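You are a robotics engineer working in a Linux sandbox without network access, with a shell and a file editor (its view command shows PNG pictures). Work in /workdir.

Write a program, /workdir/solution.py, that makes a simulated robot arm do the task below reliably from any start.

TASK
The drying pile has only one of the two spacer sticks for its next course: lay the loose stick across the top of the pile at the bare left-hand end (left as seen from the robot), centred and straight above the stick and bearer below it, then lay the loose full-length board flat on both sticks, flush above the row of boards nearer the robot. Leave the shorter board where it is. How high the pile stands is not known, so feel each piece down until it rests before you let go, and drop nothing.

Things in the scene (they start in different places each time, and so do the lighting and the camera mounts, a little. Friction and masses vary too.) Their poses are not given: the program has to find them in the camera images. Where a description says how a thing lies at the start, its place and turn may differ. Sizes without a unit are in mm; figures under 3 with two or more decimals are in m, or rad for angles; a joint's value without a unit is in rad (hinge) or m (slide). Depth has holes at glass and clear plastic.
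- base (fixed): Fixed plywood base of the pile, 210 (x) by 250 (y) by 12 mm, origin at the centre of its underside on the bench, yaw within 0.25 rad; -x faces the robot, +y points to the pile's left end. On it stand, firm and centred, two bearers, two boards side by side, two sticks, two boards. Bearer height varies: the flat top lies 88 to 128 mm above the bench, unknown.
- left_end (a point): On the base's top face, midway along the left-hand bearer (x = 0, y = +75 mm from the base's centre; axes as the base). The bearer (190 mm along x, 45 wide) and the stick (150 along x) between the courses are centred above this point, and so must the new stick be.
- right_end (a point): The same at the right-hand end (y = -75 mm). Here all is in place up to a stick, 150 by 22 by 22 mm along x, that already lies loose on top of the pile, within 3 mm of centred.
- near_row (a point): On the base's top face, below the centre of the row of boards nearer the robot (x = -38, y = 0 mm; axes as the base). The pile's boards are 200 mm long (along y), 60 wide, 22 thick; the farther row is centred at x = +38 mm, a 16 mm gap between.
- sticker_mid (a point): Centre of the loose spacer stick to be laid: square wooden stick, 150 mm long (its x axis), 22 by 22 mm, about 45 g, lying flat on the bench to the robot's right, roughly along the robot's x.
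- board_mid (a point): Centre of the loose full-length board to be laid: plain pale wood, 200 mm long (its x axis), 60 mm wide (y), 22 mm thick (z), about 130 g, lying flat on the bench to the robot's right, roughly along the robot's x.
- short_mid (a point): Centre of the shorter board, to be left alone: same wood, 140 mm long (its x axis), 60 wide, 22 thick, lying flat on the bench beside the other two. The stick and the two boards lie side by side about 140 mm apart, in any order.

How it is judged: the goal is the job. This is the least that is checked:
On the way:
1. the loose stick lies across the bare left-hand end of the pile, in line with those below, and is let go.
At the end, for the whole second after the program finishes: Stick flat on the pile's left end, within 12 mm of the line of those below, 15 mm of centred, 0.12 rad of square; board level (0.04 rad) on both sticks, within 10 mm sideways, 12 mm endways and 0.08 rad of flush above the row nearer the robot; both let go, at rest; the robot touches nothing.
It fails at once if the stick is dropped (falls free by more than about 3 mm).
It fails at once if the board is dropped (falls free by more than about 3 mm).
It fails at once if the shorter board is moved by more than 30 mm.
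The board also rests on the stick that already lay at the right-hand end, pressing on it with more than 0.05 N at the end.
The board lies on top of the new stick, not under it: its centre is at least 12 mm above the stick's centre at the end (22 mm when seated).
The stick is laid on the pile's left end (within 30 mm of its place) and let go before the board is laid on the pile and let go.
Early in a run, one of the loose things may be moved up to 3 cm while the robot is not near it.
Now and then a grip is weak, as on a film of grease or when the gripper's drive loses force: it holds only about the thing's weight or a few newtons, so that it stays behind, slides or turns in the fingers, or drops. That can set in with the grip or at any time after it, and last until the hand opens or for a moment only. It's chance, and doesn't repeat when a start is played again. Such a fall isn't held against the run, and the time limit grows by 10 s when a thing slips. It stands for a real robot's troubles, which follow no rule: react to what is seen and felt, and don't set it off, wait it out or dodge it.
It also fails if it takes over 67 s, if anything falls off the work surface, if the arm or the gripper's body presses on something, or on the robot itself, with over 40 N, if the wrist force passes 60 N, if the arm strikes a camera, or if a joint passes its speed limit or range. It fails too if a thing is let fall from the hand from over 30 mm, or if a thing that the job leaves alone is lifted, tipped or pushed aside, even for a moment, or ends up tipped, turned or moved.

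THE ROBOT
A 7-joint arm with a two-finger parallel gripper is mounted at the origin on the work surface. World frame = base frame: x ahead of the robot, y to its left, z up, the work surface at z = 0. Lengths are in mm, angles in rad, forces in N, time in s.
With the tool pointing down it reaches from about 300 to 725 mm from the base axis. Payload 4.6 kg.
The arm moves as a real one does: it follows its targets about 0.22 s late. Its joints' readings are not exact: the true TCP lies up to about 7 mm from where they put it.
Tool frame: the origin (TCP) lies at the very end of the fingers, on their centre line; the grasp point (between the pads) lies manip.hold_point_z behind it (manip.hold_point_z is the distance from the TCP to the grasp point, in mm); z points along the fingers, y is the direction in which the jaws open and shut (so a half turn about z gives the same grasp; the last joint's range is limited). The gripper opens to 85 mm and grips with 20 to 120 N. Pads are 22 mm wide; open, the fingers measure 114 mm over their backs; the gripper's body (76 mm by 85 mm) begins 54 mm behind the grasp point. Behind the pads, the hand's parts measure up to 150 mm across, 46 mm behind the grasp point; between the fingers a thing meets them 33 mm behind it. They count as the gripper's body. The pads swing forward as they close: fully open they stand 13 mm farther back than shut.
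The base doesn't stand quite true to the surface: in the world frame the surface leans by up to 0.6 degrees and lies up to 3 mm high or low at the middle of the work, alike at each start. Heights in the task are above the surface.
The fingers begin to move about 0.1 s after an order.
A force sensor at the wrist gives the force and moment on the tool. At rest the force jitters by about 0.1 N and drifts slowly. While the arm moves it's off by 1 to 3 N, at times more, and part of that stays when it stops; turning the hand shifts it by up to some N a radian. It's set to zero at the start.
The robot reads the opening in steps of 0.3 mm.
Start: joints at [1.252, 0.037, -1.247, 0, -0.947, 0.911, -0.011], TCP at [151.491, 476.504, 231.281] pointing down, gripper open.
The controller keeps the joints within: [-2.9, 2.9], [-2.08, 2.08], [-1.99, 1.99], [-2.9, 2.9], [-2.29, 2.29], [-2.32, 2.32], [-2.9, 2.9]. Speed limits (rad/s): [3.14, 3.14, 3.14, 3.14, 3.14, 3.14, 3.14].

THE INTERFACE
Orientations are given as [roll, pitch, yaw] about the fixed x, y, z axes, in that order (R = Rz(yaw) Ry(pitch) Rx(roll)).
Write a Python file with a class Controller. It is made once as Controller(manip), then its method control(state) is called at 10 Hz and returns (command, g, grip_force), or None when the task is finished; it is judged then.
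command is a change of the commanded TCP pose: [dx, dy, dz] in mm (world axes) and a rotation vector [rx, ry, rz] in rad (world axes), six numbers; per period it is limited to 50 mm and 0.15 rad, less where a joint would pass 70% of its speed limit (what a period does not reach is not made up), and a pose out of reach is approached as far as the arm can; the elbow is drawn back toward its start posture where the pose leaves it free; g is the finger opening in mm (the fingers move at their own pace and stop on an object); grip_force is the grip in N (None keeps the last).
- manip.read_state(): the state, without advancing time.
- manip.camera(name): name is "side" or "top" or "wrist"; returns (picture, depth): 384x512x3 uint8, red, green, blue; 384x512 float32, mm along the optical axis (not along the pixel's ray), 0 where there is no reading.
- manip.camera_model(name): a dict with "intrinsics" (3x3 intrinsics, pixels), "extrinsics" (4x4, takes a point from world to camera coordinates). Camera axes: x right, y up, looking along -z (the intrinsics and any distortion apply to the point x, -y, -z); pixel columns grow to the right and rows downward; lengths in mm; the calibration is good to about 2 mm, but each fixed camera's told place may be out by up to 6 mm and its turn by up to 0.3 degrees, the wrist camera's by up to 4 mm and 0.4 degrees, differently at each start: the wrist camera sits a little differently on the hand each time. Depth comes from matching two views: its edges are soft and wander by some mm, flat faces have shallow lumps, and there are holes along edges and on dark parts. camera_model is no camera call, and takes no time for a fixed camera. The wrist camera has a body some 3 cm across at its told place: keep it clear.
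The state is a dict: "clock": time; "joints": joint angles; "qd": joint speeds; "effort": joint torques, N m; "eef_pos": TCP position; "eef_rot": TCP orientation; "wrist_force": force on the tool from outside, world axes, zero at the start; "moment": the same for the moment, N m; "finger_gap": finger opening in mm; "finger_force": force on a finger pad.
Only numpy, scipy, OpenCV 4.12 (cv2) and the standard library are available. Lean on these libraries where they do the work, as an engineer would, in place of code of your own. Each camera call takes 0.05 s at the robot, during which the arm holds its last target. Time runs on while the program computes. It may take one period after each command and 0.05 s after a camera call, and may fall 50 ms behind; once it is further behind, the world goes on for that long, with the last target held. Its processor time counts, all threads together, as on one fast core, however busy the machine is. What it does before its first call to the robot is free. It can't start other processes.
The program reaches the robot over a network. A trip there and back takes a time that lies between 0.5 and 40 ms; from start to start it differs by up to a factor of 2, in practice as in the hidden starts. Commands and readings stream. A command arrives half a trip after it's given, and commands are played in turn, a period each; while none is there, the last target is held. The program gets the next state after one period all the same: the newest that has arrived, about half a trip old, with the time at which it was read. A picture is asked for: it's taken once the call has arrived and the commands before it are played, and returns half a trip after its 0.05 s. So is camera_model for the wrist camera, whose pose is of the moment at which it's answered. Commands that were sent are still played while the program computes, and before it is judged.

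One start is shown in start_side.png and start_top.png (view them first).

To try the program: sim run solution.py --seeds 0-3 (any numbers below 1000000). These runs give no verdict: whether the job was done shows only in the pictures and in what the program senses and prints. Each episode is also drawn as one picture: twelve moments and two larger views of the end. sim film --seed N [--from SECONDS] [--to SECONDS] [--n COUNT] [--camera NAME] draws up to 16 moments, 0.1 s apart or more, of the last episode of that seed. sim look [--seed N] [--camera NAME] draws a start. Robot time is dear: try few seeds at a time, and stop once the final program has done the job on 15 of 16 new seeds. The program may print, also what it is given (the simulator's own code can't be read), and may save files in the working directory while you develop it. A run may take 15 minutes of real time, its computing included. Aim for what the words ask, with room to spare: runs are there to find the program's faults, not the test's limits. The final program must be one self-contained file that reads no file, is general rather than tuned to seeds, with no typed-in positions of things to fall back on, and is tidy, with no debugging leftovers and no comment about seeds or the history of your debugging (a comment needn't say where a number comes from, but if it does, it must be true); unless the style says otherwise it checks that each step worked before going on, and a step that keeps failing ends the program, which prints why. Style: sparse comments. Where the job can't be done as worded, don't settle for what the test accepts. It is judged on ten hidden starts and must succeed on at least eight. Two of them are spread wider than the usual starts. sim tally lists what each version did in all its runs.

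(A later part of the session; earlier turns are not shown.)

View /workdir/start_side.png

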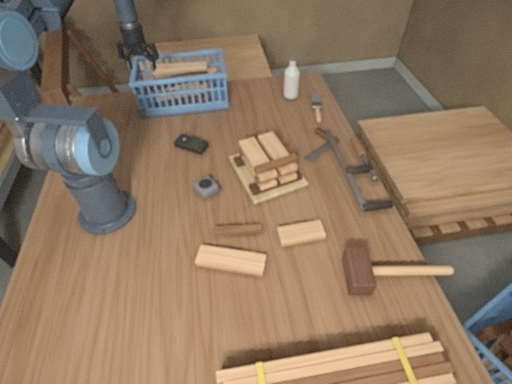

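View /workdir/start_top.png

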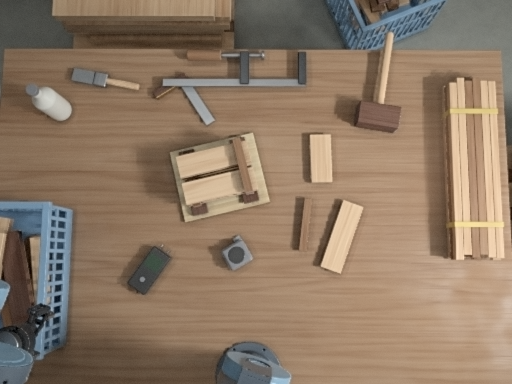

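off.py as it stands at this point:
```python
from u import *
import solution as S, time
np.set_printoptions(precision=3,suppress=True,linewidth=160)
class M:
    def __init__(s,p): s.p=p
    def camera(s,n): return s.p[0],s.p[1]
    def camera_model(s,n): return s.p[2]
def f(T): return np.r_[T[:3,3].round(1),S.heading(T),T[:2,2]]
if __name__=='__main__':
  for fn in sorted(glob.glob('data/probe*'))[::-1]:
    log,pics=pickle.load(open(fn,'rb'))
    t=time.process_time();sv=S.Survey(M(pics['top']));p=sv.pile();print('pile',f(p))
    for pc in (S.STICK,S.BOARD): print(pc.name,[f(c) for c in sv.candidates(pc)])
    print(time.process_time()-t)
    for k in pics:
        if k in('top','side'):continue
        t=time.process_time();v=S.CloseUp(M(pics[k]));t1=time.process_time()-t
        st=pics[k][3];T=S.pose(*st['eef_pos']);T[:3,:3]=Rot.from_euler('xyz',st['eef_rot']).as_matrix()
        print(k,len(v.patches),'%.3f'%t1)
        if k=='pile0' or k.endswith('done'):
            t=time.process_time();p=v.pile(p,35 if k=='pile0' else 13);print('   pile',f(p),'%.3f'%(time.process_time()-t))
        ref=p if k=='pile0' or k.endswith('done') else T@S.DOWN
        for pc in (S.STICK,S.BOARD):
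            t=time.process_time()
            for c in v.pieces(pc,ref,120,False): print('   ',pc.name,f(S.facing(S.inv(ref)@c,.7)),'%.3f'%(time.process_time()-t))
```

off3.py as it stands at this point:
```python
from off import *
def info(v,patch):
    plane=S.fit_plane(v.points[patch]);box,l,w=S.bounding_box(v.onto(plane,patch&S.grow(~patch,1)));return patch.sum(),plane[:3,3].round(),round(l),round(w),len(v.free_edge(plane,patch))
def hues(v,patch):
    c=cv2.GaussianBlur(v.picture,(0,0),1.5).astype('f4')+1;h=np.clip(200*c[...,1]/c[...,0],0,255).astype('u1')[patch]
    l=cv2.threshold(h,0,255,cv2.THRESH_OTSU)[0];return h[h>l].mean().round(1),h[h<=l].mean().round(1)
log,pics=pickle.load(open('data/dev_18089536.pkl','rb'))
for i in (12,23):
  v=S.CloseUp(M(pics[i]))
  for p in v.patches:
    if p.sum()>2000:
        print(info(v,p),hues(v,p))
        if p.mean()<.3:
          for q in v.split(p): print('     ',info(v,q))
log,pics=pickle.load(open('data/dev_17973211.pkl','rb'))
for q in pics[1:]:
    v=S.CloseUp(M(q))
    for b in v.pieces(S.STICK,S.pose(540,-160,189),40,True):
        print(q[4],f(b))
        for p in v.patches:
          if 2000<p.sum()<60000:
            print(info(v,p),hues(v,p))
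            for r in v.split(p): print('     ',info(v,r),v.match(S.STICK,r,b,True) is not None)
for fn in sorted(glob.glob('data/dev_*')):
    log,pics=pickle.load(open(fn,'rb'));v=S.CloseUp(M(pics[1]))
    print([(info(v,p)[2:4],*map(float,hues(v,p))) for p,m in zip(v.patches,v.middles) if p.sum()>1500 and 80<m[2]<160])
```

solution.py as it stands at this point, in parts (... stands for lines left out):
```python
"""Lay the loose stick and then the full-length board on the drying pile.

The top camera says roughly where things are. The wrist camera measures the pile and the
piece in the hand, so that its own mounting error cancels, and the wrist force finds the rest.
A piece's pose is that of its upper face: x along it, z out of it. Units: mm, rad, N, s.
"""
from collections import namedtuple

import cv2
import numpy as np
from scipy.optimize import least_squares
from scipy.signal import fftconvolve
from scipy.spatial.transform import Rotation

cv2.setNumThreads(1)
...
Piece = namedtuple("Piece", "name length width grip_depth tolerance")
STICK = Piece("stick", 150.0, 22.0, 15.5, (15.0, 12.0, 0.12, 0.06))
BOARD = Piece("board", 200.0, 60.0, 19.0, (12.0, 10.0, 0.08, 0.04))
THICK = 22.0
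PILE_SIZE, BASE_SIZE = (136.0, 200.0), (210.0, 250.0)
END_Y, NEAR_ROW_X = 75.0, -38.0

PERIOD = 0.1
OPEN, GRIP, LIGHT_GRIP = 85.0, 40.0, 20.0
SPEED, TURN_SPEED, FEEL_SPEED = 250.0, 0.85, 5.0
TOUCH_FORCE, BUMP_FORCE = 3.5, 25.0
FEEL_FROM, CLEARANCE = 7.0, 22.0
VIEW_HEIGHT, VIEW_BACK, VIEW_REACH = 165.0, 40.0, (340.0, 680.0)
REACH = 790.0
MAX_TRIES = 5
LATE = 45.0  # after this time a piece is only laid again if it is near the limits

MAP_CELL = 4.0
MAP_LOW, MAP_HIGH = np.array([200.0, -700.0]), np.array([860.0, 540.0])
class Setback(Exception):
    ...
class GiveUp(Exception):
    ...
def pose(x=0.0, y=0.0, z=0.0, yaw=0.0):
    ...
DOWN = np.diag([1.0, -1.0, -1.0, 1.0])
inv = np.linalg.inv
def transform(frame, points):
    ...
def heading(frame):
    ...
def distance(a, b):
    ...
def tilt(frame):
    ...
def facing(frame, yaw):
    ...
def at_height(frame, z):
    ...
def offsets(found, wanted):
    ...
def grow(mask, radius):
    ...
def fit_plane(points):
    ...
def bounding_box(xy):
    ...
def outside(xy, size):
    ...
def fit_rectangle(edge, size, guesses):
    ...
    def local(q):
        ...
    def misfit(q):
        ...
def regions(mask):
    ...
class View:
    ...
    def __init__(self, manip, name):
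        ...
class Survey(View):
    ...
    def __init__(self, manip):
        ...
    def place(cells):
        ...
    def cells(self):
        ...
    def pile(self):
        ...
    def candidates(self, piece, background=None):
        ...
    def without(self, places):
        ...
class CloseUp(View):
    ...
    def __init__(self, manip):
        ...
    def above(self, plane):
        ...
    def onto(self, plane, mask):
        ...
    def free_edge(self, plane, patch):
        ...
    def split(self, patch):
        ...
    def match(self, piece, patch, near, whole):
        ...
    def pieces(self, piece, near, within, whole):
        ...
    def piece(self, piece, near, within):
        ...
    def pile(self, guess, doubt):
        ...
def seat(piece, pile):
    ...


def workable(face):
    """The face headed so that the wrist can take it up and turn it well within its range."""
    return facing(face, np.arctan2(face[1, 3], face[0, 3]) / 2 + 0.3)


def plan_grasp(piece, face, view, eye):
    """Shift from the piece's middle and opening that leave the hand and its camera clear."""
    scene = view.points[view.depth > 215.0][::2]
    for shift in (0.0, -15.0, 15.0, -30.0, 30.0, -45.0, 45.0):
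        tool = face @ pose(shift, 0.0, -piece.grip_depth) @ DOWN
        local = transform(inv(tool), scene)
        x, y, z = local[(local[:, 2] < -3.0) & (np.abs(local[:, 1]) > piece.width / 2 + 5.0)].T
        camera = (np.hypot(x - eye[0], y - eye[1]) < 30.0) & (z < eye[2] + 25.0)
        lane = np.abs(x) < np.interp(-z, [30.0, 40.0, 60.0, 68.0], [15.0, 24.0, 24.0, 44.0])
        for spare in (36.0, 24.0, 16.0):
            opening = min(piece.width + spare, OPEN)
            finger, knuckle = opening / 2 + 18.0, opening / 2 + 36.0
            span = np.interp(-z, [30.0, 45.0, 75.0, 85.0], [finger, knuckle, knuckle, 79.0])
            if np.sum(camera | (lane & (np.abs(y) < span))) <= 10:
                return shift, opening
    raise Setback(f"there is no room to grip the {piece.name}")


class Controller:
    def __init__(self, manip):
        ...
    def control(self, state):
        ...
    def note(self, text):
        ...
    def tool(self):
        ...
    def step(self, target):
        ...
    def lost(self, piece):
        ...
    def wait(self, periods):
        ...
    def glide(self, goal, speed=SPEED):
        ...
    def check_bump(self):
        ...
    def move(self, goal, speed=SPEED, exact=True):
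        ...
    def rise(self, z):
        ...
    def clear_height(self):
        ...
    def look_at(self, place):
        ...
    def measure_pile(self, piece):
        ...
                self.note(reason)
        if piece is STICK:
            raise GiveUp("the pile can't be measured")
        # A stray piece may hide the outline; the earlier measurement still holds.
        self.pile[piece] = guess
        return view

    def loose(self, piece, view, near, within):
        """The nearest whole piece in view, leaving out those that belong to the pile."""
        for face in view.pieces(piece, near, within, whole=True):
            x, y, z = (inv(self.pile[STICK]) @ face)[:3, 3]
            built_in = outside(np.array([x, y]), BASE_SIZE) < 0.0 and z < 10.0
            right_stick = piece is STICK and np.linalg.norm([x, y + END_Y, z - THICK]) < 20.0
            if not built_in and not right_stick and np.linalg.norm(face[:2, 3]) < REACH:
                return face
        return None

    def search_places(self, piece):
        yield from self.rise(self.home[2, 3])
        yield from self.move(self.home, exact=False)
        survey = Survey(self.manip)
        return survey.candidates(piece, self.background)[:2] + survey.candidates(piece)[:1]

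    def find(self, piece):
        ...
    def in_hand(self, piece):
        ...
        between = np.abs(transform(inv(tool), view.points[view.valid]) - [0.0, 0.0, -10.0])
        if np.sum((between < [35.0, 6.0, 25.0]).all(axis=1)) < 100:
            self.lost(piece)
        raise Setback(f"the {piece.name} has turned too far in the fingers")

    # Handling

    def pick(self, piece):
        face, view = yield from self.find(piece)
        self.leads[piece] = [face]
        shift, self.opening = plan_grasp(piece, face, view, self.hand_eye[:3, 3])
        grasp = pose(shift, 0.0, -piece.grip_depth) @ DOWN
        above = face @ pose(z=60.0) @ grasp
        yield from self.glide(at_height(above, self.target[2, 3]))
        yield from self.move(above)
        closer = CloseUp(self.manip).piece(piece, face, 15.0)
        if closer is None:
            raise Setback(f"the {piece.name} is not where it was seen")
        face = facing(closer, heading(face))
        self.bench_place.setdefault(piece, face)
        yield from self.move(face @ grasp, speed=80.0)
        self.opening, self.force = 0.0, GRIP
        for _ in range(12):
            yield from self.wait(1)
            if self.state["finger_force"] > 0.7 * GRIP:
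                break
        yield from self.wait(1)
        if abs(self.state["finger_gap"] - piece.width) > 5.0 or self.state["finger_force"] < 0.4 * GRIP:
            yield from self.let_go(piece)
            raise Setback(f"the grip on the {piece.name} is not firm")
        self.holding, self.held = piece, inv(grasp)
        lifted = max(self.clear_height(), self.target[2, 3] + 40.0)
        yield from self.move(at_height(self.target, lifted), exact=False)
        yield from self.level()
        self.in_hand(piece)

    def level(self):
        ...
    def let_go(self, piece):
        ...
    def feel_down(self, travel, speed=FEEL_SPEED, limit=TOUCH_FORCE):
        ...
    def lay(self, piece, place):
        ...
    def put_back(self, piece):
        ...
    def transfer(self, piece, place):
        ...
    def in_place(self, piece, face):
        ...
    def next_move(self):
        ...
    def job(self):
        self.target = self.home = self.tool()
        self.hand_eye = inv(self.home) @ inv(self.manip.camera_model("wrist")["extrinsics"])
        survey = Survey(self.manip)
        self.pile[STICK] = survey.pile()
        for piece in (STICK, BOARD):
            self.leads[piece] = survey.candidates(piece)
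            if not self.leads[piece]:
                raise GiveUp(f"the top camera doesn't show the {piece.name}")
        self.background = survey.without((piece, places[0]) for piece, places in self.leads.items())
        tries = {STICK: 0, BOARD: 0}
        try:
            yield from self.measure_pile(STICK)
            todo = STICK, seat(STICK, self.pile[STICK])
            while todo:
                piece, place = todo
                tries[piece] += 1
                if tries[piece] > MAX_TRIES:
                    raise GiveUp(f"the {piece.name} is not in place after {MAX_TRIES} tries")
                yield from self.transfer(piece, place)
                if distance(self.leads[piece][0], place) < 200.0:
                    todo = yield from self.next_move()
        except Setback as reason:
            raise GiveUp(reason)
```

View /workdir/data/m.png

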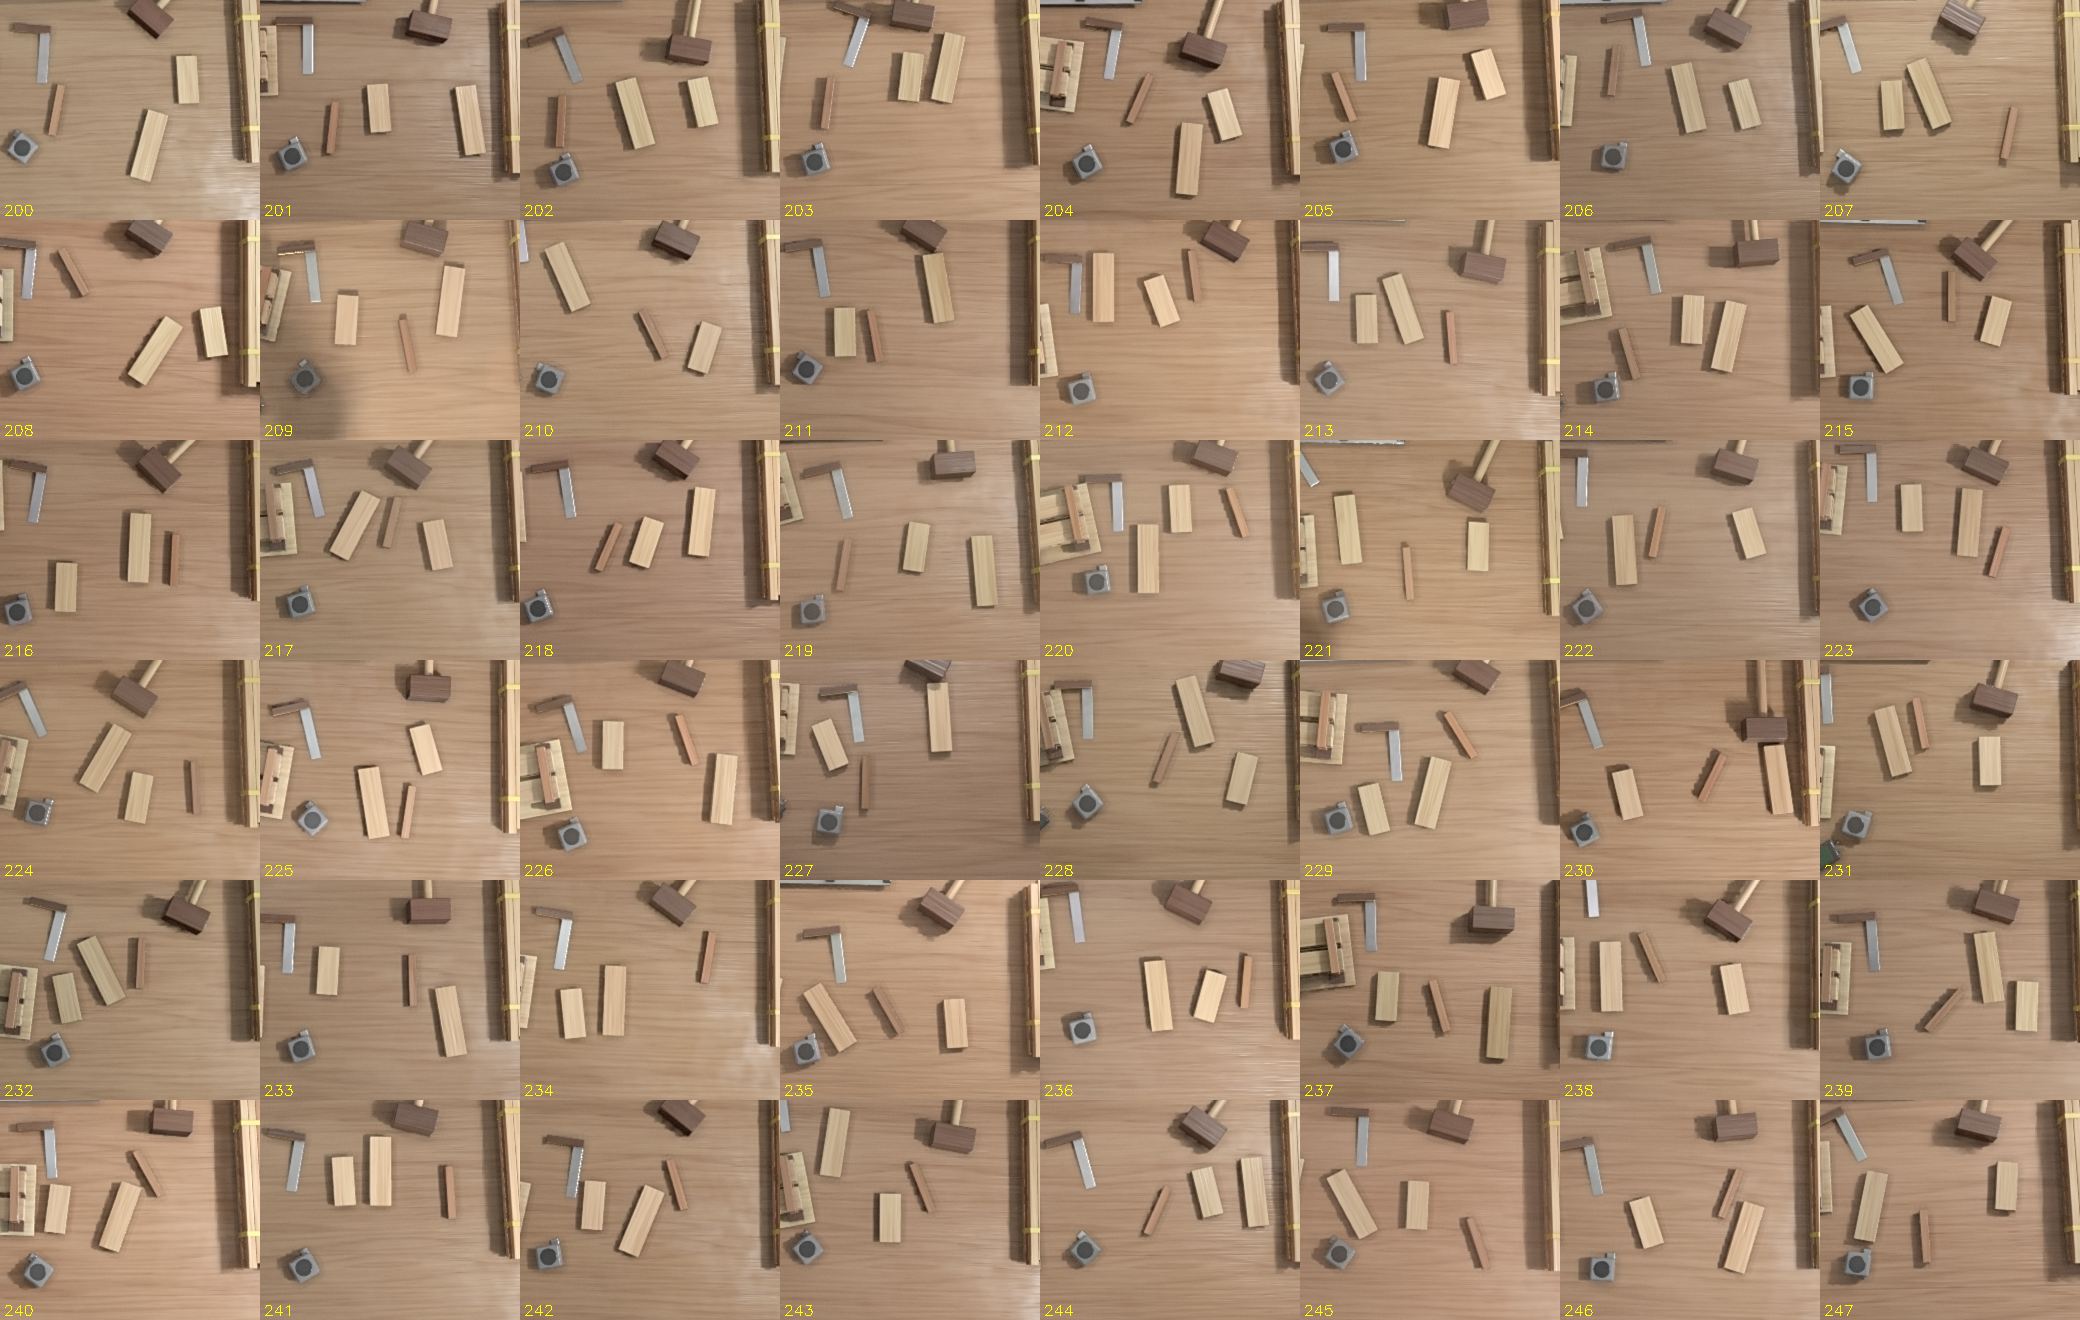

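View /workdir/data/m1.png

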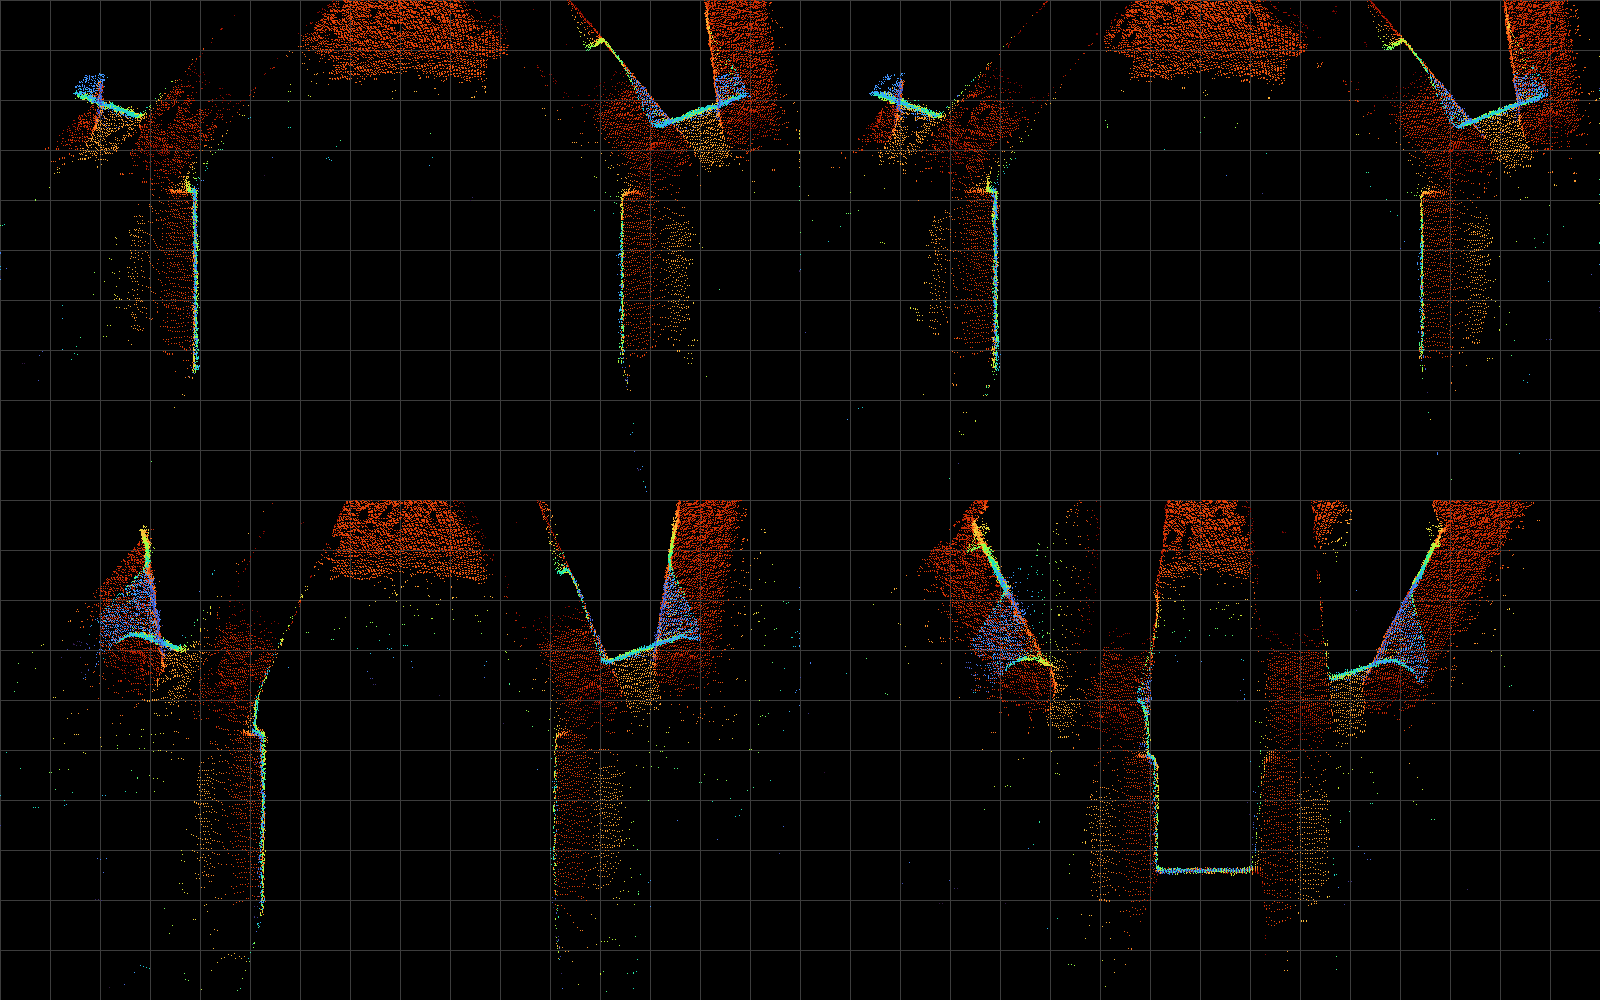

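```bash
cd /workdir; python3 - <<'E'
s=open('solution.py').read()
def rep(a,b):
    global s
    assert s.count(a)==1,(s.count(a),a)
    s=s.replace(a,b)
def between(a,b,new):
    global s
    i=s.index(a); j=s.index(b,i); s=s[:i]+new+s[j:]
between("def plan_grasp(","class Controller",'''class Surroundings:
    """What stands around a piece, in the frame of its face, and where the hand has room."""

    def __init__(self, piece, face, view, eye):
        self.piece, self.eye = piece, eye
        points = transform(inv(face), view.points[view.depth > 215.0][::2])
        own = (outside(points, (piece.length, piece.width)) < 5.0) & (points[:, 2] < 8.0)
        self.points = points[~own & (points[:, 2] > 5.0 - THICK)]

    def fits(self, tool, opening):
        x, y, z = transform(inv(tool), self.points).T
        camera = (np.hypot(x - self.eye[0], y - self.eye[1]) < 30.0) & (z < self.eye[2] + 25.0)
        drawn_back = np.interp(opening, [20.0, 58.0, OPEN], [0.0, 6.0, 13.0])
        finger, knuckle = opening / 2 + 17.5, opening / 2 + 35.0
        span = np.interp(-z, [34.0 + drawn_back, 46.0 + drawn_back, 75.0, 85.0],
                         [finger, knuckle, knuckle, 79.0])
        lane = np.interp(-z, [30.0, 40.0, 60.0, 68.0], [15.0, 24.0, 24.0, 44.0])
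        return np.sum(camera | ((z < -3.0) & (np.abs(x) < lane) & (np.abs(y) < span))) <= 10

    def grasp(self, shifts=(0.0, -15.0, 15.0, -30.0, 30.0, -45.0, 45.0), spares=(36.0, 24.0, 16.0, 11.0)):
        """Tool pose and opening for a grip as near the piece's middle as there is room."""
        for shift in shifts:
            tool = pose(shift, 0.0, -self.piece.grip_depth) @ DOWN
            for spare in spares:
                opening = min(self.piece.width + spare, OPEN)
                if self.fits(tool, opening):
                    return tool, opening
        return None

    def push(self):
        """Tool pose, opening and travel for a push on one end that slides the piece into the clear."""
        end, side = self.piece.length / 2, self.piece.width / 2
        opening = max(self.piece.width - 30.0, 0.0)
        x, y, _ = self.points.T
        for travel, way, aside in product(np.arange(30.0, 131.0, 20.0), (-1, 1), (0.0, -4.0, 4.0)):
            in_the_way = (way * x > end) & (way * x < end + travel + 10.0) & (np.abs(y) < side + 3.0)
            if np.sum(in_the_way) > 15 or not self.grasp([way * (travel + 10.0)], [24.0]):
                continue
            start = pose(-way * (end + PAD / 2 + RUN_UP), aside, -13.0) @ DOWN
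            if all(self.fits(pose(way * s) @ start, opening) for s in np.linspace(0, RUN_UP + travel, 8)):
                return start, opening, way * travel
        return None


''')
rep("from collections import namedtuple\n","from collections import namedtuple\nfrom itertools import product\n")
rep("FEEL_FROM, CLEARANCE = 7.0, 22.0","FEEL_FROM, CLEARANCE = 7.0, 22.0\nPAD, RUN_UP = 22.0, 10.0")
between("    def pick(self","        yield from self.move(above)",'''    def push_clear(self, piece, face):
        """Slide a hemmed-in piece along its length to where the fingers have room beside it."""
        self.note(f"there is no room to grip the {piece.name} where it lies")
        view = yield from self.look_at(pose(z=80.0) @ face)
        plan = Surroundings(piece, face, view, self.hand_eye[:3, 3]).push()
        if plan is None:
            raise Setback(f"there is no room to push the {piece.name} clear")
        start, self.opening, travel = plan
        start = face @ start @ self.jaws
        way = np.sign(travel) * face[:3, 0]
        end = pose(*way * (abs(travel) + RUN_UP)) @ start
        yield from self.glide(at_height(start, self.target[2, 3]))
        yield from self.move(pose(z=40.0) @ start)
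        yield from self.move(start, speed=50.0)
        self.leads[piece] = [face @ pose(travel)]
        yield from self.move(end, speed=50.0)
        yield from self.glide(pose(*way * -6.0) @ end)
        yield from self.rise(self.clear_height())

    def pick(self, piece):
        for last_chance in (False, True):
            face, view = yield from self.find(piece)
            self.leads[piece] = [face]
            plan = Surroundings(piece, face, view, self.hand_eye[:3, 3]).grasp()
            if plan:
                break
            if last_chance:
                raise Setback(f"there is still no room to grip the {piece.name}")
            yield from self.push_clear(piece, face)
        grasp, self.opening = plan[0] @ self.jaws, plan[1]
        above = face @ pose(z=60.0) @ grasp
        yield from self.glide(at_height(above, self.target[2, 3]))
''')
rep('''    def loose(self''','''    def measure_jaws(self, view):
        """The sideways shift of the tool that centres the open pads on what the camera sees."""
        x, y, z = transform(self.hand_eye @ inv(view.camera), view.points[view.valid]).T
        pads = [y[(np.abs(x) < 6.0) & (np.abs(z + 33.0) < 12.0) & (np.abs(y - side * OPEN / 2) < 7.0)]
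                for side in (-1, 1)]
        if min(map(len, pads)) < 20:
            return pose()
        return pose(y=-np.mean([np.median(pad) for pad in pads]))

    def loose(self''')
rep('''            yield from self.measure_pile(STICK)
''','''            self.jaws = self.measure_jaws((yield from self.measure_pile(STICK)))
''')
between("        for piece in (STICK, BOARD):\n            self.leads","        self.background",'''        sticks, boards = survey.candidates(STICK), survey.candidates(BOARD)
        if not boards:
            raise GiveUp("the top camera doesn't show the board")
        # From the top camera, a stick close beside a board may not show by itself.
        self.leads = {STICK: sticks + boards[:2], BOARD: boards}
''')
open('solution.py','w').write(s)
E
python3 - <<'E'
from off import *
he=np.load('data/he.npy')
for fn in sorted(glob.glob('data/dev_*')):
    log,pics=pickle.load(open(fn,'rb'))
    c=S.Controller(None);c.hand_eye=he;v=S.CloseUp(M(pics[1]));j=c.measure_jaws(v)[1,3]
    h=None
    for q in pics[2:8]:
        v=S.CloseUp(M(q));tool=v.camera@S.inv(he);b=v.piece(S.STICK,tool,25)
        if b is not None: h=(S.inv(tool)@b)[1,3].round(1);break
    print(fn,round(j,1),h)
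sv=S.Survey(M(pics[0]));cs=sv.candidates(S.STICK);print([f(x) for x in cs])
v=S.CloseUp(M(pics[2]));face=S.workable(next(v.pieces(S.STICK,cs[0],400,True)));t=time.process_time();sr=S.Surroundings(S.STICK,face,v,he[:3,3]);print(f(face),sr.grasp(),sr.push(),time.process_time()-t)
E
cat solution.py tail.txt > dev.py; sim run dev.py --seeds 107;  sim run dev.py --seeds 230; sim run dev.py --seeds 217
```

```text
data/dev_17726525.pkl -1.0 1.7
data/dev_17728432.pkl -1.3 2.1
data/dev_17734140.pkl -2.2 2.7
data/dev_17734360.pkl 1.8 -1.1
data/dev_17913336.pkl -1.0 1.6
data/dev_17973211.pkl -1.7 2.4
data/dev_18089536.pkl -2.2 None
data/dev_18189006.pkl 0.4 0.5
data/dev_18287691.pkl 0.7 0.2
data/dev_18677106.pkl -2.2 3.1
data/dev_18743118.pkl 1.6 -1.0
data/dev_18836912.pkl -1.8 2.7
data/dev_18922175.pkl -0.5 1.2
data/dev_19243248.pkl -2.2 3.1
data/dev_19364047.pkl -2.8 3.7
data/dev_19514410.pkl -1.8 2.4
data/dev_19857671.pkl -1.8 None
[array([ 530.   , -298.   ,   22.   ,    0.175,    0.   ,    0.   ]), array([718.   ,  14.   ,  22.   ,  -1.396,   0.   ,  -0.   ]), array([662.   , -18.   ,  22.   ,   0.175,   0.   ,   0.   ])]
[ 538.9   -314.4     22.7      0.28    -0.008    0.002] None (array([[  1.,   0.,   0., -96.],
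       [  0.,  -1.,   0.,   0.],
       [  0.,   0.,  -1., -13.],
       [  0.,   0.,   0.,   1.]]), 0.0, np.float64(70.0)) 0.14715179199999895
seed 107: ran (44.93 s, 0.7 s of it while the program computed)
  peaks (forces smoothed over 0.04 s; joint_speed as a share of its limit): {'wrist_N': 19.21, 'joint_speed': 0.45}
  printed:
    5.4 s: there is no room to grip the stick where it lies.
      18.9 held stick [13.5   -2.1   15.5    0.006  0.001  0.001] at [ 453. -339.  187.] F 39
      25.6 felt True 8.3 [-3.1 -0.8 16.9]
      rest [ 0.4    0.3   -0.2   -0.001 -0.001 -0.004]
      29.1 check stick [ 2.2   -0.4   -0.    -0.002 -0.001 -0.01 ]
      29.1 check board None
      36.0 held board [-0.9   -2.4   18.9    0.009  0.001 -0.001] at [500.  24. 190.] F 43
      41.0 felt True 7.4 [-0.9  0.4 14.3]
      rest [ 0.3   -0.3    0.6    0.001 -0.001  0.002]
      43.5 check stick [ 1.9    0.    -0.1   -0.007  0.001 -0.002]
      43.5 check board [ 0.4   -2.1    0.2   -0.007  0.     0.   ]
    43.5 s: the stick lies 1.9 mm endways, 0.0 mm sideways and 0.007 rad from its place.
    43.5 s: the board lies 0.4 mm endways, 2.1 mm sideways and 0.007 rad from its place.
    43.5 s: done.
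    /workdir/data/dev_20400093.pkl pile [626.    255.4   105.4     0.129] j [1.3 0.7 1.6 0.  1.  1.4 1.4]
seed 107 drawn, picture: /workdir/pics/film_31_107.png
1 run
seed 230: ran (43.12 s, 0.34 s of it while the program computed)
  peaks (forces smoothed over 0.04 s; joint_speed as a share of its limit): {'wrist_N': 18.18, 'joint_speed': 0.46}
  printed:
    8.4 s: the stick slipped from the fingers.
      14.4 held stick [-1.1    0.3   15.5    0.006  0.001 -0.003] at [ 465. -303.  211.] F 39
      21.1 felt True 8.2 [-2.5 -3.4 16.4]
      rest [ 0.1    0.4   -0.3   -0.003 -0.    -0.003]
      24.5 check stick [ 1.7   -0.9   -0.    -0.018 -0.001  0.006]
      24.5 check board None
      33.0 held board [-1.5    0.4   18.5    0.008  0.001 -0.   ] at [ 462. -480.  214.] F 43
      39.5 felt True 7.5 [-4.9 -2.4 15.8]
      rest [ 0.1   -0.1    0.5   -0.002 -0.001  0.   ]
      41.7 check stick [ 2.6   -0.5    0.1   -0.015  0.002  0.003]
      41.7 check board [ 0.2   -3.1    0.2   -0.002 -0.    -0.   ]
    41.7 s: the stick lies 2.6 mm endways, 0.5 mm sideways and 0.015 rad from its place.
    41.7 s: the board lies 0.2 mm endways, 3.1 mm sideways and 0.002 rad from its place.
    41.7 s: done.
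    /workdir/data/dev_20532016.pkl pile [397.5   322.2   129.8     0.251] j [1.3 0.6 1.6 0.  1.1 1.1 1.2]
seed 230 drawn, picture: /workdir/pics/film_32_230.png
1 run
seed 217: ran (35.43 s, 0.4 s of it while the program computed)
  peaks (forces smoothed over 0.04 s; joint_speed as a share of its limit): {'wrist_N': 17.23, 'joint_speed': 0.45}
  printed:
      9.3 held stick [-1.1   -2.7   15.6    0.006  0.001 -0.004] at [ 564. -262.  195.] F 39
      14.9 felt True 7.6 [-2.5 -0.2 10.9]
      rest [ 0.2    0.4    0.3   -0.    -0.001 -0.002]
      18.3 check stick [ 0.5    0.2    0.    -0.006 -0.001  0.   ]
      18.3 check board None
      25.9 held board [-0.2   -2.6   18.9    0.009  0.001  0.   ] at [ 552. -124.  199.] F 43
      31.8 felt True 6.9 [-4.8 -2.7 16.4]
      rest [ 0.1    0.     1.1   -0.002 -0.001  0.001]
      34.0 check stick [ 0.3    0.2    0.1   -0.01  -0.001  0.003]
      34.0 check board [-1.2   -2.4    0.3   -0.004 -0.     0.001]
    34.0 s: the stick lies 0.3 mm endways, 0.2 mm sideways and 0.010 rad from its place.
    34.0 s: the board lies 1.2 mm endways, 2.4 mm sideways and 0.004 rad from its place.
    34.0 s: done.
    /workdir/data/dev_20635773.pkl pile [570.7   178.1   114.3     0.087] j [1.3 0.5 1.4 0.  1.  1.2 1.4]
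seed 217 drawn, picture: /workdir/pics/film_33_217.png
1 run
```

```bash
cd /workdir; sim film --seed 107 --from 7 --to 18 --n 12 --camera wrist; sim tally | tail -5; python3 - <<'E'
from off import *
log,pics=pickle.load(open('data/dev_20400093.pkl','rb'))
for st,p,o in log[55:150:3]: print('%.1f'%st['clock'],st['eef_pos'].round(1),np.round(st['wrist_force'],1),'%.1f'%st['finger_gap'])
E
```

View /workdir/pics/part_0_107.png

```text
picture: /workdir/pics/part_1_107.png
version 15, fa.py: 1 runs, on seeds 14; peak wrist force 18 N, highest fall 83 mm, largest shift of a thing to be left alone 33 mm
version 16, solution.py: 8 runs, on seeds 100-107; peak wrist force 24 N, highest fall 0 mm, largest shift of a thing to be left alone 0 mm
version 17, dev.py: 1 runs, on seeds 107; peak wrist force 1 N, highest fall 0 mm, largest shift of a thing to be left alone 0 mm
version 18, dev.py: 3 runs, on seeds 107,217,230; peak wrist force 19 N, highest fall 0 mm, largest shift of a thing to be left alone 0 mm
The program as it stands hasn't run.
5.9 [ 493.6 -310.2  208.6] [ 0.1  0.5 -1.4] 84.9
6.2 [ 500.1 -322.5  255.8] [-1.5 -0.   0.9] 84.9
6.5 [ 500.9 -324.9  266.9] [-1.6  0.  -0.4] 84.9
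6.9 [ 503.  -324.9  267.9] [-1.5 -0.4 -0.2] 74.0
7.2 [ 550.6 -311.4  268.6] [-1.2  0.4  0.2] 29.1
7.5 [ 616.5 -291.3  267.8] [-0.4 -0.1  0.5] 0.0
7.8 [ 631.6 -287.1  240.4] [-1.2 -0.8  0.6] 0.0
8.1 [ 633.3 -287.2  148.1] [-1.8 -0.8 -0.7] 0.0
8.4 [ 631.4 -286.3   68.3] [-1.5 -0.9 -1.4] 0.0
8.7 [ 632.2 -286.4   52.5] [-1.1 -0.3  0.3] 0.0
9.0 [ 631.4 -286.1   50.5] [-1.5 -0.3  0.2] 0.0
9.3 [ 631.6 -286.2   44.4] [-1.5 -0.1 -0.1] 0.0
9.6 [ 631.3 -286.    24.4] [-1.  -0.5 -0.4] 0.0
9.9 [ 631.4 -286.1   12.1] [-1.5 -0.6 -0.2] 0.0
10.2 [ 631.6 -286.2   10.6] [-1.  -0.3  0.1] 0.0
10.5 [ 626.7 -287.1   10.2] [-1.1 -0.1 -0.1] 0.0
10.8 [ 613.9 -291.2   10.4] [-1.1  0.1  0.2] 0.0
11.1 [ 595.2 -296.8   10.3] [-1.5  0.1  0.1] 0.0
11.4 [ 574.1 -302.8   10.2] [-1.   0.1 -0. ] 0.0
11.7 [ 555.  -308.2   10. ] [-1.8 -0.3  0. ] 0.0
12.0 [ 541.5 -312.     9.9] [-1.6 -0.5 -0.3] 0.0
12.3 [ 536.  -313.5    9.9] [-1.1 -0.   0.2] 0.0
12.6 [ 535.8 -313.6    9.7] [-1.6 -0.5  0.1] 0.0
12.9 [ 540.4 -312.3   19.2] [-1.7 -0.3 -1. ] 0.0
13.2 [ 542.  -312.7   86.6] [-1.4  1.   0.5] 0.0
13.5 [ 542.2 -312.7  156.6] [-1.7 -0.3  0.9] 0.0
13.8 [ 515.5 -319.7  174.2] [-0.4  0.   0.4] 41.9
14.1 [ 446.3 -341.2  184.3] [-1.6 -1.5 -0.5] 84.1
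14.4 [ 417.4 -349.2  187.2] [-1.5 -0.5 -0.4] 84.9
14.8 [ 415.9 -349.   187. ] [-2.1 -0.2 -0.3] 74.0
15.1 [ 434.5 -342.4  185.4] [-1.4  0.5  0.9] 57.9
15.4 [ 438.8 -341.7  142.3] [-1.4 -0.3  0.7] 57.9
```

```text
The path /workdir/pics/part_0_107.png does not exist. Please provide a valid path.
```

View /workdir/pics/part_1_107.png

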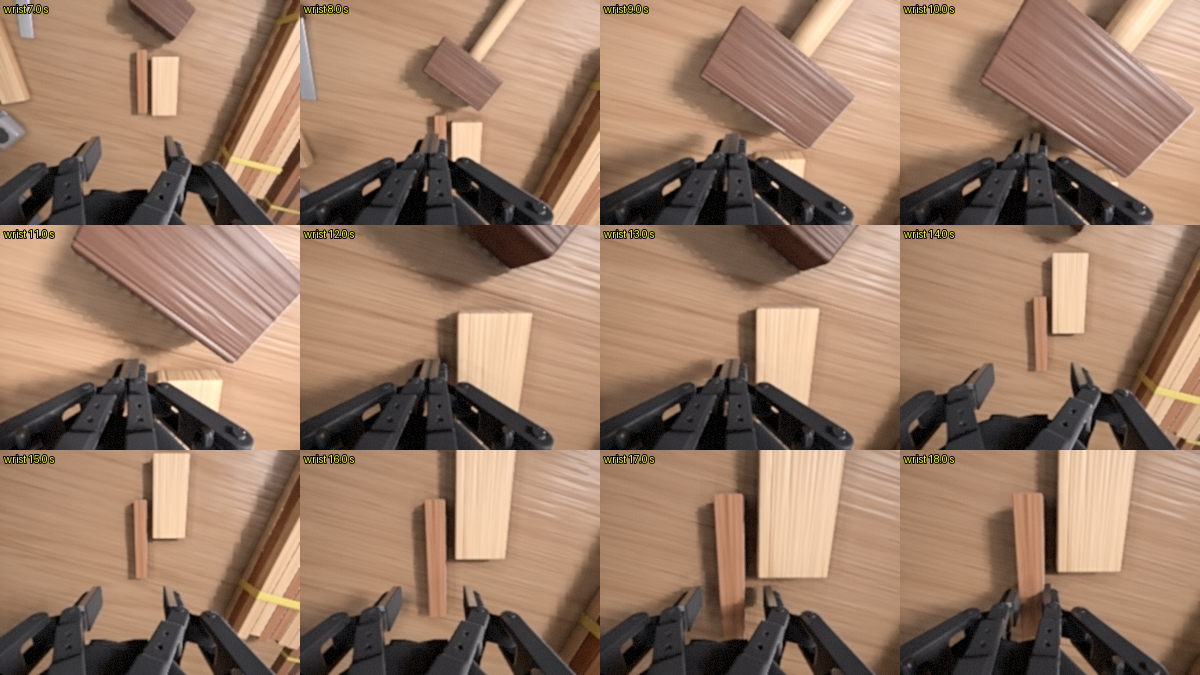

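```bash
cd /workdir; python3 - <<'E'
s=open('solution.py').read()
def rep(a,b):
    global s
    assert s.count(a)==1,(s.count(a),a)
    s=s.replace(a,b)
rep('''            if last_chance:
                raise Setback(f"there is still no room to grip the {piece.name}")''','''            if last_chance or face[2, 3] > 2 * THICK:
                raise Setback(f"there is no room to grip the {piece.name}")''')
rep('''self.note(f"there is no room to grip the {piece.name} where it lies")''','''self.note(f"the {piece.name} is hemmed in")''')
rep('''"""Slide a hemmed-in piece along its length to where the fingers have room beside it."""''','''"""Slide a piece along the bench, lengthwise, to where the fingers have room beside it."""''')
open('solution.py','w').write(s)
E
awk 'length>112' solution.py; python3 -m pyflakes solution.py 2>&1 | head; sim run solution.py --seeds 300-307
```

```text
seed 300: ran (37.03 s, 0.55 s of it while the program computed)
  peaks (forces smoothed over 0.04 s; joint_speed as a share of its limit): {'wrist_N': 22.08, 'joint_speed': 0.45}
  printed:
    35.6 s: the stick lies 3.4 mm endways, 1.1 mm sideways and 0.016 rad from its place.
    35.6 s: the board lies 0.1 mm endways, 4.0 mm sideways and 0.005 rad from its place.
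    35.6 s: done.
seed 301: ran (37.18 s, 0.52 s of it while the program computed)
  peaks (forces smoothed over 0.04 s; joint_speed as a share of its limit): {'wrist_N': 14.79, 'joint_speed': 0.45}
  printed:
    35.7 s: the stick lies 2.2 mm endways, 0.4 mm sideways and 0.012 rad from its place.
    35.7 s: the board lies 0.0 mm endways, 2.6 mm sideways and 0.011 rad from its place.
    35.7 s: done.
seed 302: ran (35.18 s, 0.53 s of it while the program computed)
  peaks (forces smoothed over 0.04 s; joint_speed as a share of its limit): {'wrist_N': 23.23, 'joint_speed': 0.45}
  printed:
    33.8 s: the stick lies 3.0 mm endways, 0.2 mm sideways and 0.015 rad from its place.
    33.8 s: the board lies 0.3 mm endways, 3.4 mm sideways and 0.002 rad from its place.
    33.8 s: done.
seed 303: ran (38.27 s, 0.53 s of it while the program computed)
  peaks (forces smoothed over 0.04 s; joint_speed as a share of its limit): {'wrist_N': 17.89, 'joint_speed': 0.45}
  printed:
    36.8 s: the stick lies 3.0 mm endways, 0.9 mm sideways and 0.013 rad from its place.
    36.8 s: the board lies 1.0 mm endways, 3.4 mm sideways and 0.015 rad from its place.
    36.8 s: done.
seed 304: ran (37.0 s, 0.51 s of it while the program computed)
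  peaks (forces smoothed over 0.04 s; joint_speed as a share of its limit): {'wrist_N': 13.92, 'joint_speed': 0.45}
  printed:
    35.6 s: the stick lies 2.5 mm endways, 1.3 mm sideways and 0.016 rad from its place.
    35.6 s: the board lies 0.0 mm endways, 3.5 mm sideways and 0.011 rad from its place.
    35.6 s: done.
seed 305: ran (35.73 s, 0.34 s of it while the program computed)
  peaks (forces smoothed over 0.04 s; joint_speed as a share of its limit): {'wrist_N': 16.72, 'joint_speed': 0.45}
  printed:
    34.3 s: the stick lies 0.7 mm endways, 0.6 mm sideways and 0.002 rad from its place.
    34.3 s: the board lies 0.2 mm endways, 2.8 mm sideways and 0.000 rad from its place.
    34.3 s: done.
seed 306: ran (38.53 s, 0.51 s of it while the program computed)
  peaks (forces smoothed over 0.04 s; joint_speed as a share of its limit): {'wrist_N': 16.08, 'joint_speed': 0.45}
  printed:
    37.1 s: the stick lies 2.7 mm endways, 1.4 mm sideways and 0.016 rad from its place.
    37.1 s: the board lies 0.9 mm endways, 5.0 mm sideways and 0.013 rad from its place.
    37.1 s: done.
seed 307: ran (39.83 s, 0.62 s of it while the program computed)
  peaks (forces smoothed over 0.04 s; joint_speed as a share of its limit): {'wrist_N': 20.59, 'joint_speed': 0.46}
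  printed:
    25.2 s: the board slipped from the fingers.
    38.4 s: the stick lies 2.1 mm endways, 1.5 mm sideways and 0.012 rad from its place.
    38.4 s: the board lies 0.2 mm endways, 2.5 mm sideways and 0.010 rad from its place.
    38.4 s: done.
seed 300 drawn, picture: /workdir/pics/film_41_300.png
seed 301 drawn, picture: /workdir/pics/film_41_301.png
seed 302 drawn, picture: /workdir/pics/film_41_302.png
seed 303 drawn, picture: /workdir/pics/film_41_303.png
seed 304 drawn, picture: /workdir/pics/film_41_304.png
seed 305 drawn, picture: /workdir/pics/film_41_305.png
seed 306 drawn, picture: /workdir/pics/film_41_306.png
seed 307 drawn, picture: /workdir/pics/film_41_307.png
8 run
```

```bash
cd /workdir; sim run solution.py --seeds 308-315 | grep -v drawn; sim tally | tail -2; python3 - <<'E'
import cv2,glob,numpy as np
ims=[]
for s in range(300,316):
    im=cv2.imread(sorted(glob.glob('pics/film_*_%d.png'%s))[-1])[675:1000,100:500]
    ims.append(cv2.putText(im.copy(),str(s),(3,20),0,.7,(0,255,255),2))
cv2.imwrite('data/m.png',np.vstack([np.hstack(ims[i:i+4]) for i in range(0,16,4)]))
E
```

View /workdir/data/m.png

```text
seed 308: ran (34.05 s, 0.37 s of it while the program computed)
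  peaks (forces smoothed over 0.04 s; joint_speed as a share of its limit): {'wrist_N': 18.5, 'joint_speed': 0.45}
  printed:
    32.6 s: the stick lies 3.5 mm endways, 1.0 mm sideways and 0.014 rad from its place.
    32.6 s: the board lies 0.4 mm endways, 4.0 mm sideways and 0.012 rad from its place.
    32.6 s: done.
seed 309: ran (35.23 s, 0.44 s of it while the program computed)
  peaks (forces smoothed over 0.04 s; joint_speed as a share of its limit): {'wrist_N': 20.71, 'joint_speed': 0.45}
  printed:
    33.8 s: the stick lies 1.6 mm endways, 0.2 mm sideways and 0.010 rad from its place.
    33.8 s: the board lies 1.2 mm endways, 3.3 mm sideways and 0.003 rad from its place.
    33.8 s: done.
seed 310: ran (34.53 s, 0.56 s of it while the program computed)
  peaks (forces smoothed over 0.04 s; joint_speed as a share of its limit): {'wrist_N': 17.35, 'joint_speed': 0.45}
  printed:
    33.1 s: the stick lies 3.4 mm endways, 0.0 mm sideways and 0.016 rad from its place.
    33.1 s: the board lies 1.1 mm endways, 3.8 mm sideways and 0.015 rad from its place.
    33.1 s: done.
seed 311: ran (37.13 s, 0.46 s of it while the program computed)
  peaks (forces smoothed over 0.04 s; joint_speed as a share of its limit): {'wrist_N': 20.18, 'joint_speed': 0.44}
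  printed:
    35.7 s: the stick lies 2.1 mm endways, 0.4 mm sideways and 0.007 rad from its place.
    35.7 s: the board lies 1.1 mm endways, 2.9 mm sideways and 0.003 rad from its place.
    35.7 s: done.
seed 312: ran (36.17 s, 0.54 s of it while the program computed)
  peaks (forces smoothed over 0.04 s; joint_speed as a share of its limit): {'wrist_N': 17.23, 'joint_speed': 0.45}
  printed:
    34.7 s: the stick lies 2.7 mm endways, 1.3 mm sideways and 0.018 rad from its place.
    34.7 s: the board lies 1.2 mm endways, 3.6 mm sideways and 0.007 rad from its place.
    34.7 s: done.
seed 313: ran (37.22 s, 0.53 s of it while the program computed)
  peaks (forces smoothed over 0.04 s; joint_speed as a share of its limit): {'wrist_N': 19.02, 'joint_speed': 0.44}
  printed:
    35.8 s: the stick lies 0.9 mm endways, 0.6 mm sideways and 0.001 rad from its place.
    35.8 s: the board lies 0.4 mm endways, 3.4 mm sideways and 0.014 rad from its place.
    35.8 s: done.
seed 314: ran (33.24 s, 0.42 s of it while the program computed)
  peaks (forces smoothed over 0.04 s; joint_speed as a share of its limit): {'wrist_N': 15.31, 'joint_speed': 0.45}
  printed:
    31.8 s: the stick lies 2.2 mm endways, 1.9 mm sideways and 0.000 rad from its place.
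    31.8 s: the board lies 0.0 mm endways, 3.7 mm sideways and 0.008 rad from its place.
    31.8 s: done.
seed 315: ran (35.28 s, 0.57 s of it while the program computed)
  peaks (forces smoothed over 0.04 s; joint_speed as a share of its limit): {'wrist_N': 17.75, 'joint_speed': 0.44}
  printed:
    33.9 s: the stick lies 1.0 mm endways, 0.8 mm sideways and 0.008 rad from its place.
    33.9 s: the board lies 0.1 mm endways, 2.9 mm sideways and 0.004 rad from its place.
    33.9 s: done.
8 run
version 18, dev.py: 3 runs, on seeds 107,217,230; peak wrist force 19 N, highest fall 0 mm, largest shift of a thing to be left alone 0 mm
version 19, solution.py as it stands: 16 runs, on seeds 300-315; peak wrist force 23 N, highest fall 0 mm, largest shift of a thing to be left alone 0 mm
```

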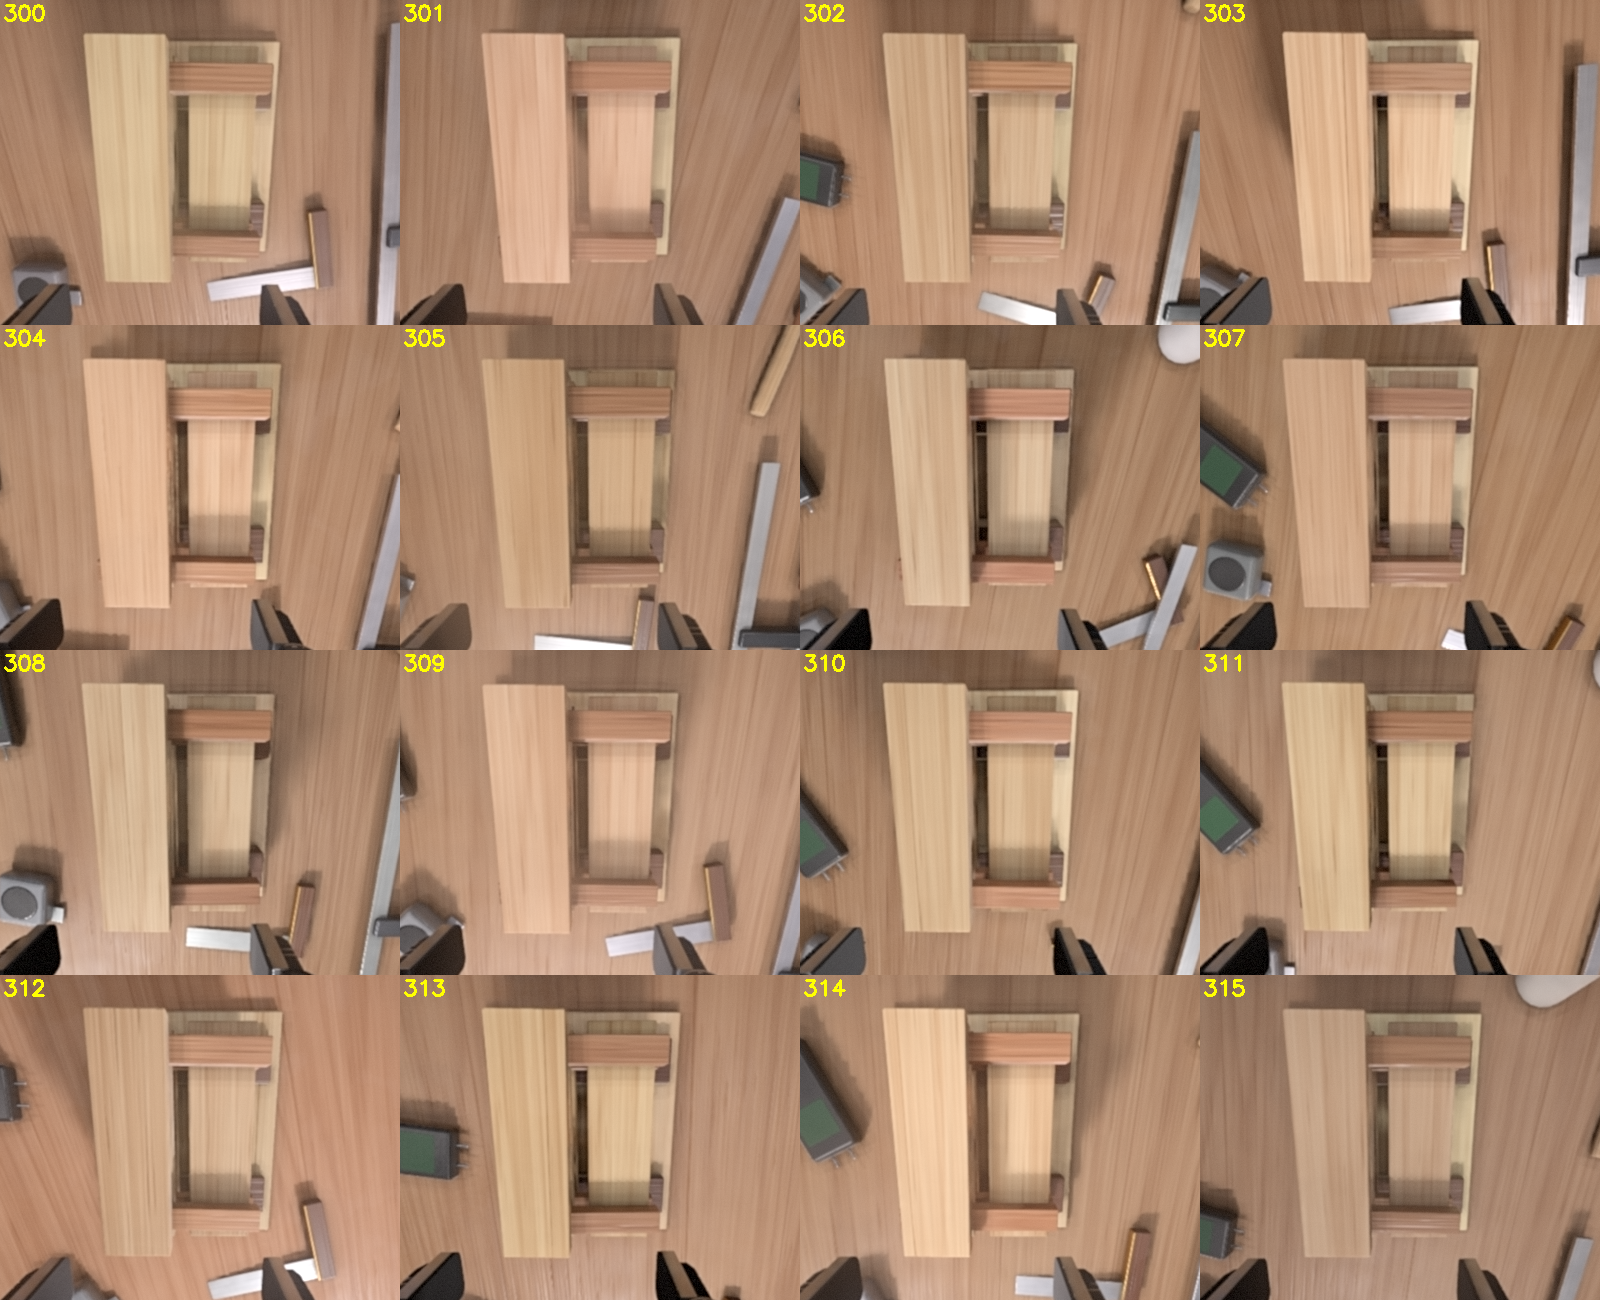

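```bash
cd /workdir; rm -rf cap.py probe.py dev.py f?.py off*.py u.py tail.txt fault.txt data __pycache__; ls; grep -n -i -E "seed|pickle|open\(|debug" solution.py; grep -n "#" solution.py; sim tally | tail -1
```

```text
pics
solution.py
start_side.png
start_top.png
18:# tolerance: along the piece, across it, turn, tilt
35:LATE = 45.0  # after this time a piece is only laid again if it is near the limits
331:        # The strips beyond the sticks may be too narrow to count as patches.
404:        self.pile = {}  # as seen with the hand turned for each piece
405:        self.leads = {}  # where to look for each piece, likeliest first
422:    # Motion
511:    # Looking
526:        # A stray piece may hide the outline; the earlier measurement still holds.
586:    # Handling
683:            # In a weak grip the piece gives way in the fingers before much force is felt.
723:    # The job
766:        # From the top camera, a stick close beside a board may not show by itself.
version 19, solution.py as it stands: 16 runs, on seeds 300-315; peak wrist force 23 N, highest fall 0 mm, largest shift of a thing to be left alone 0 mm
```

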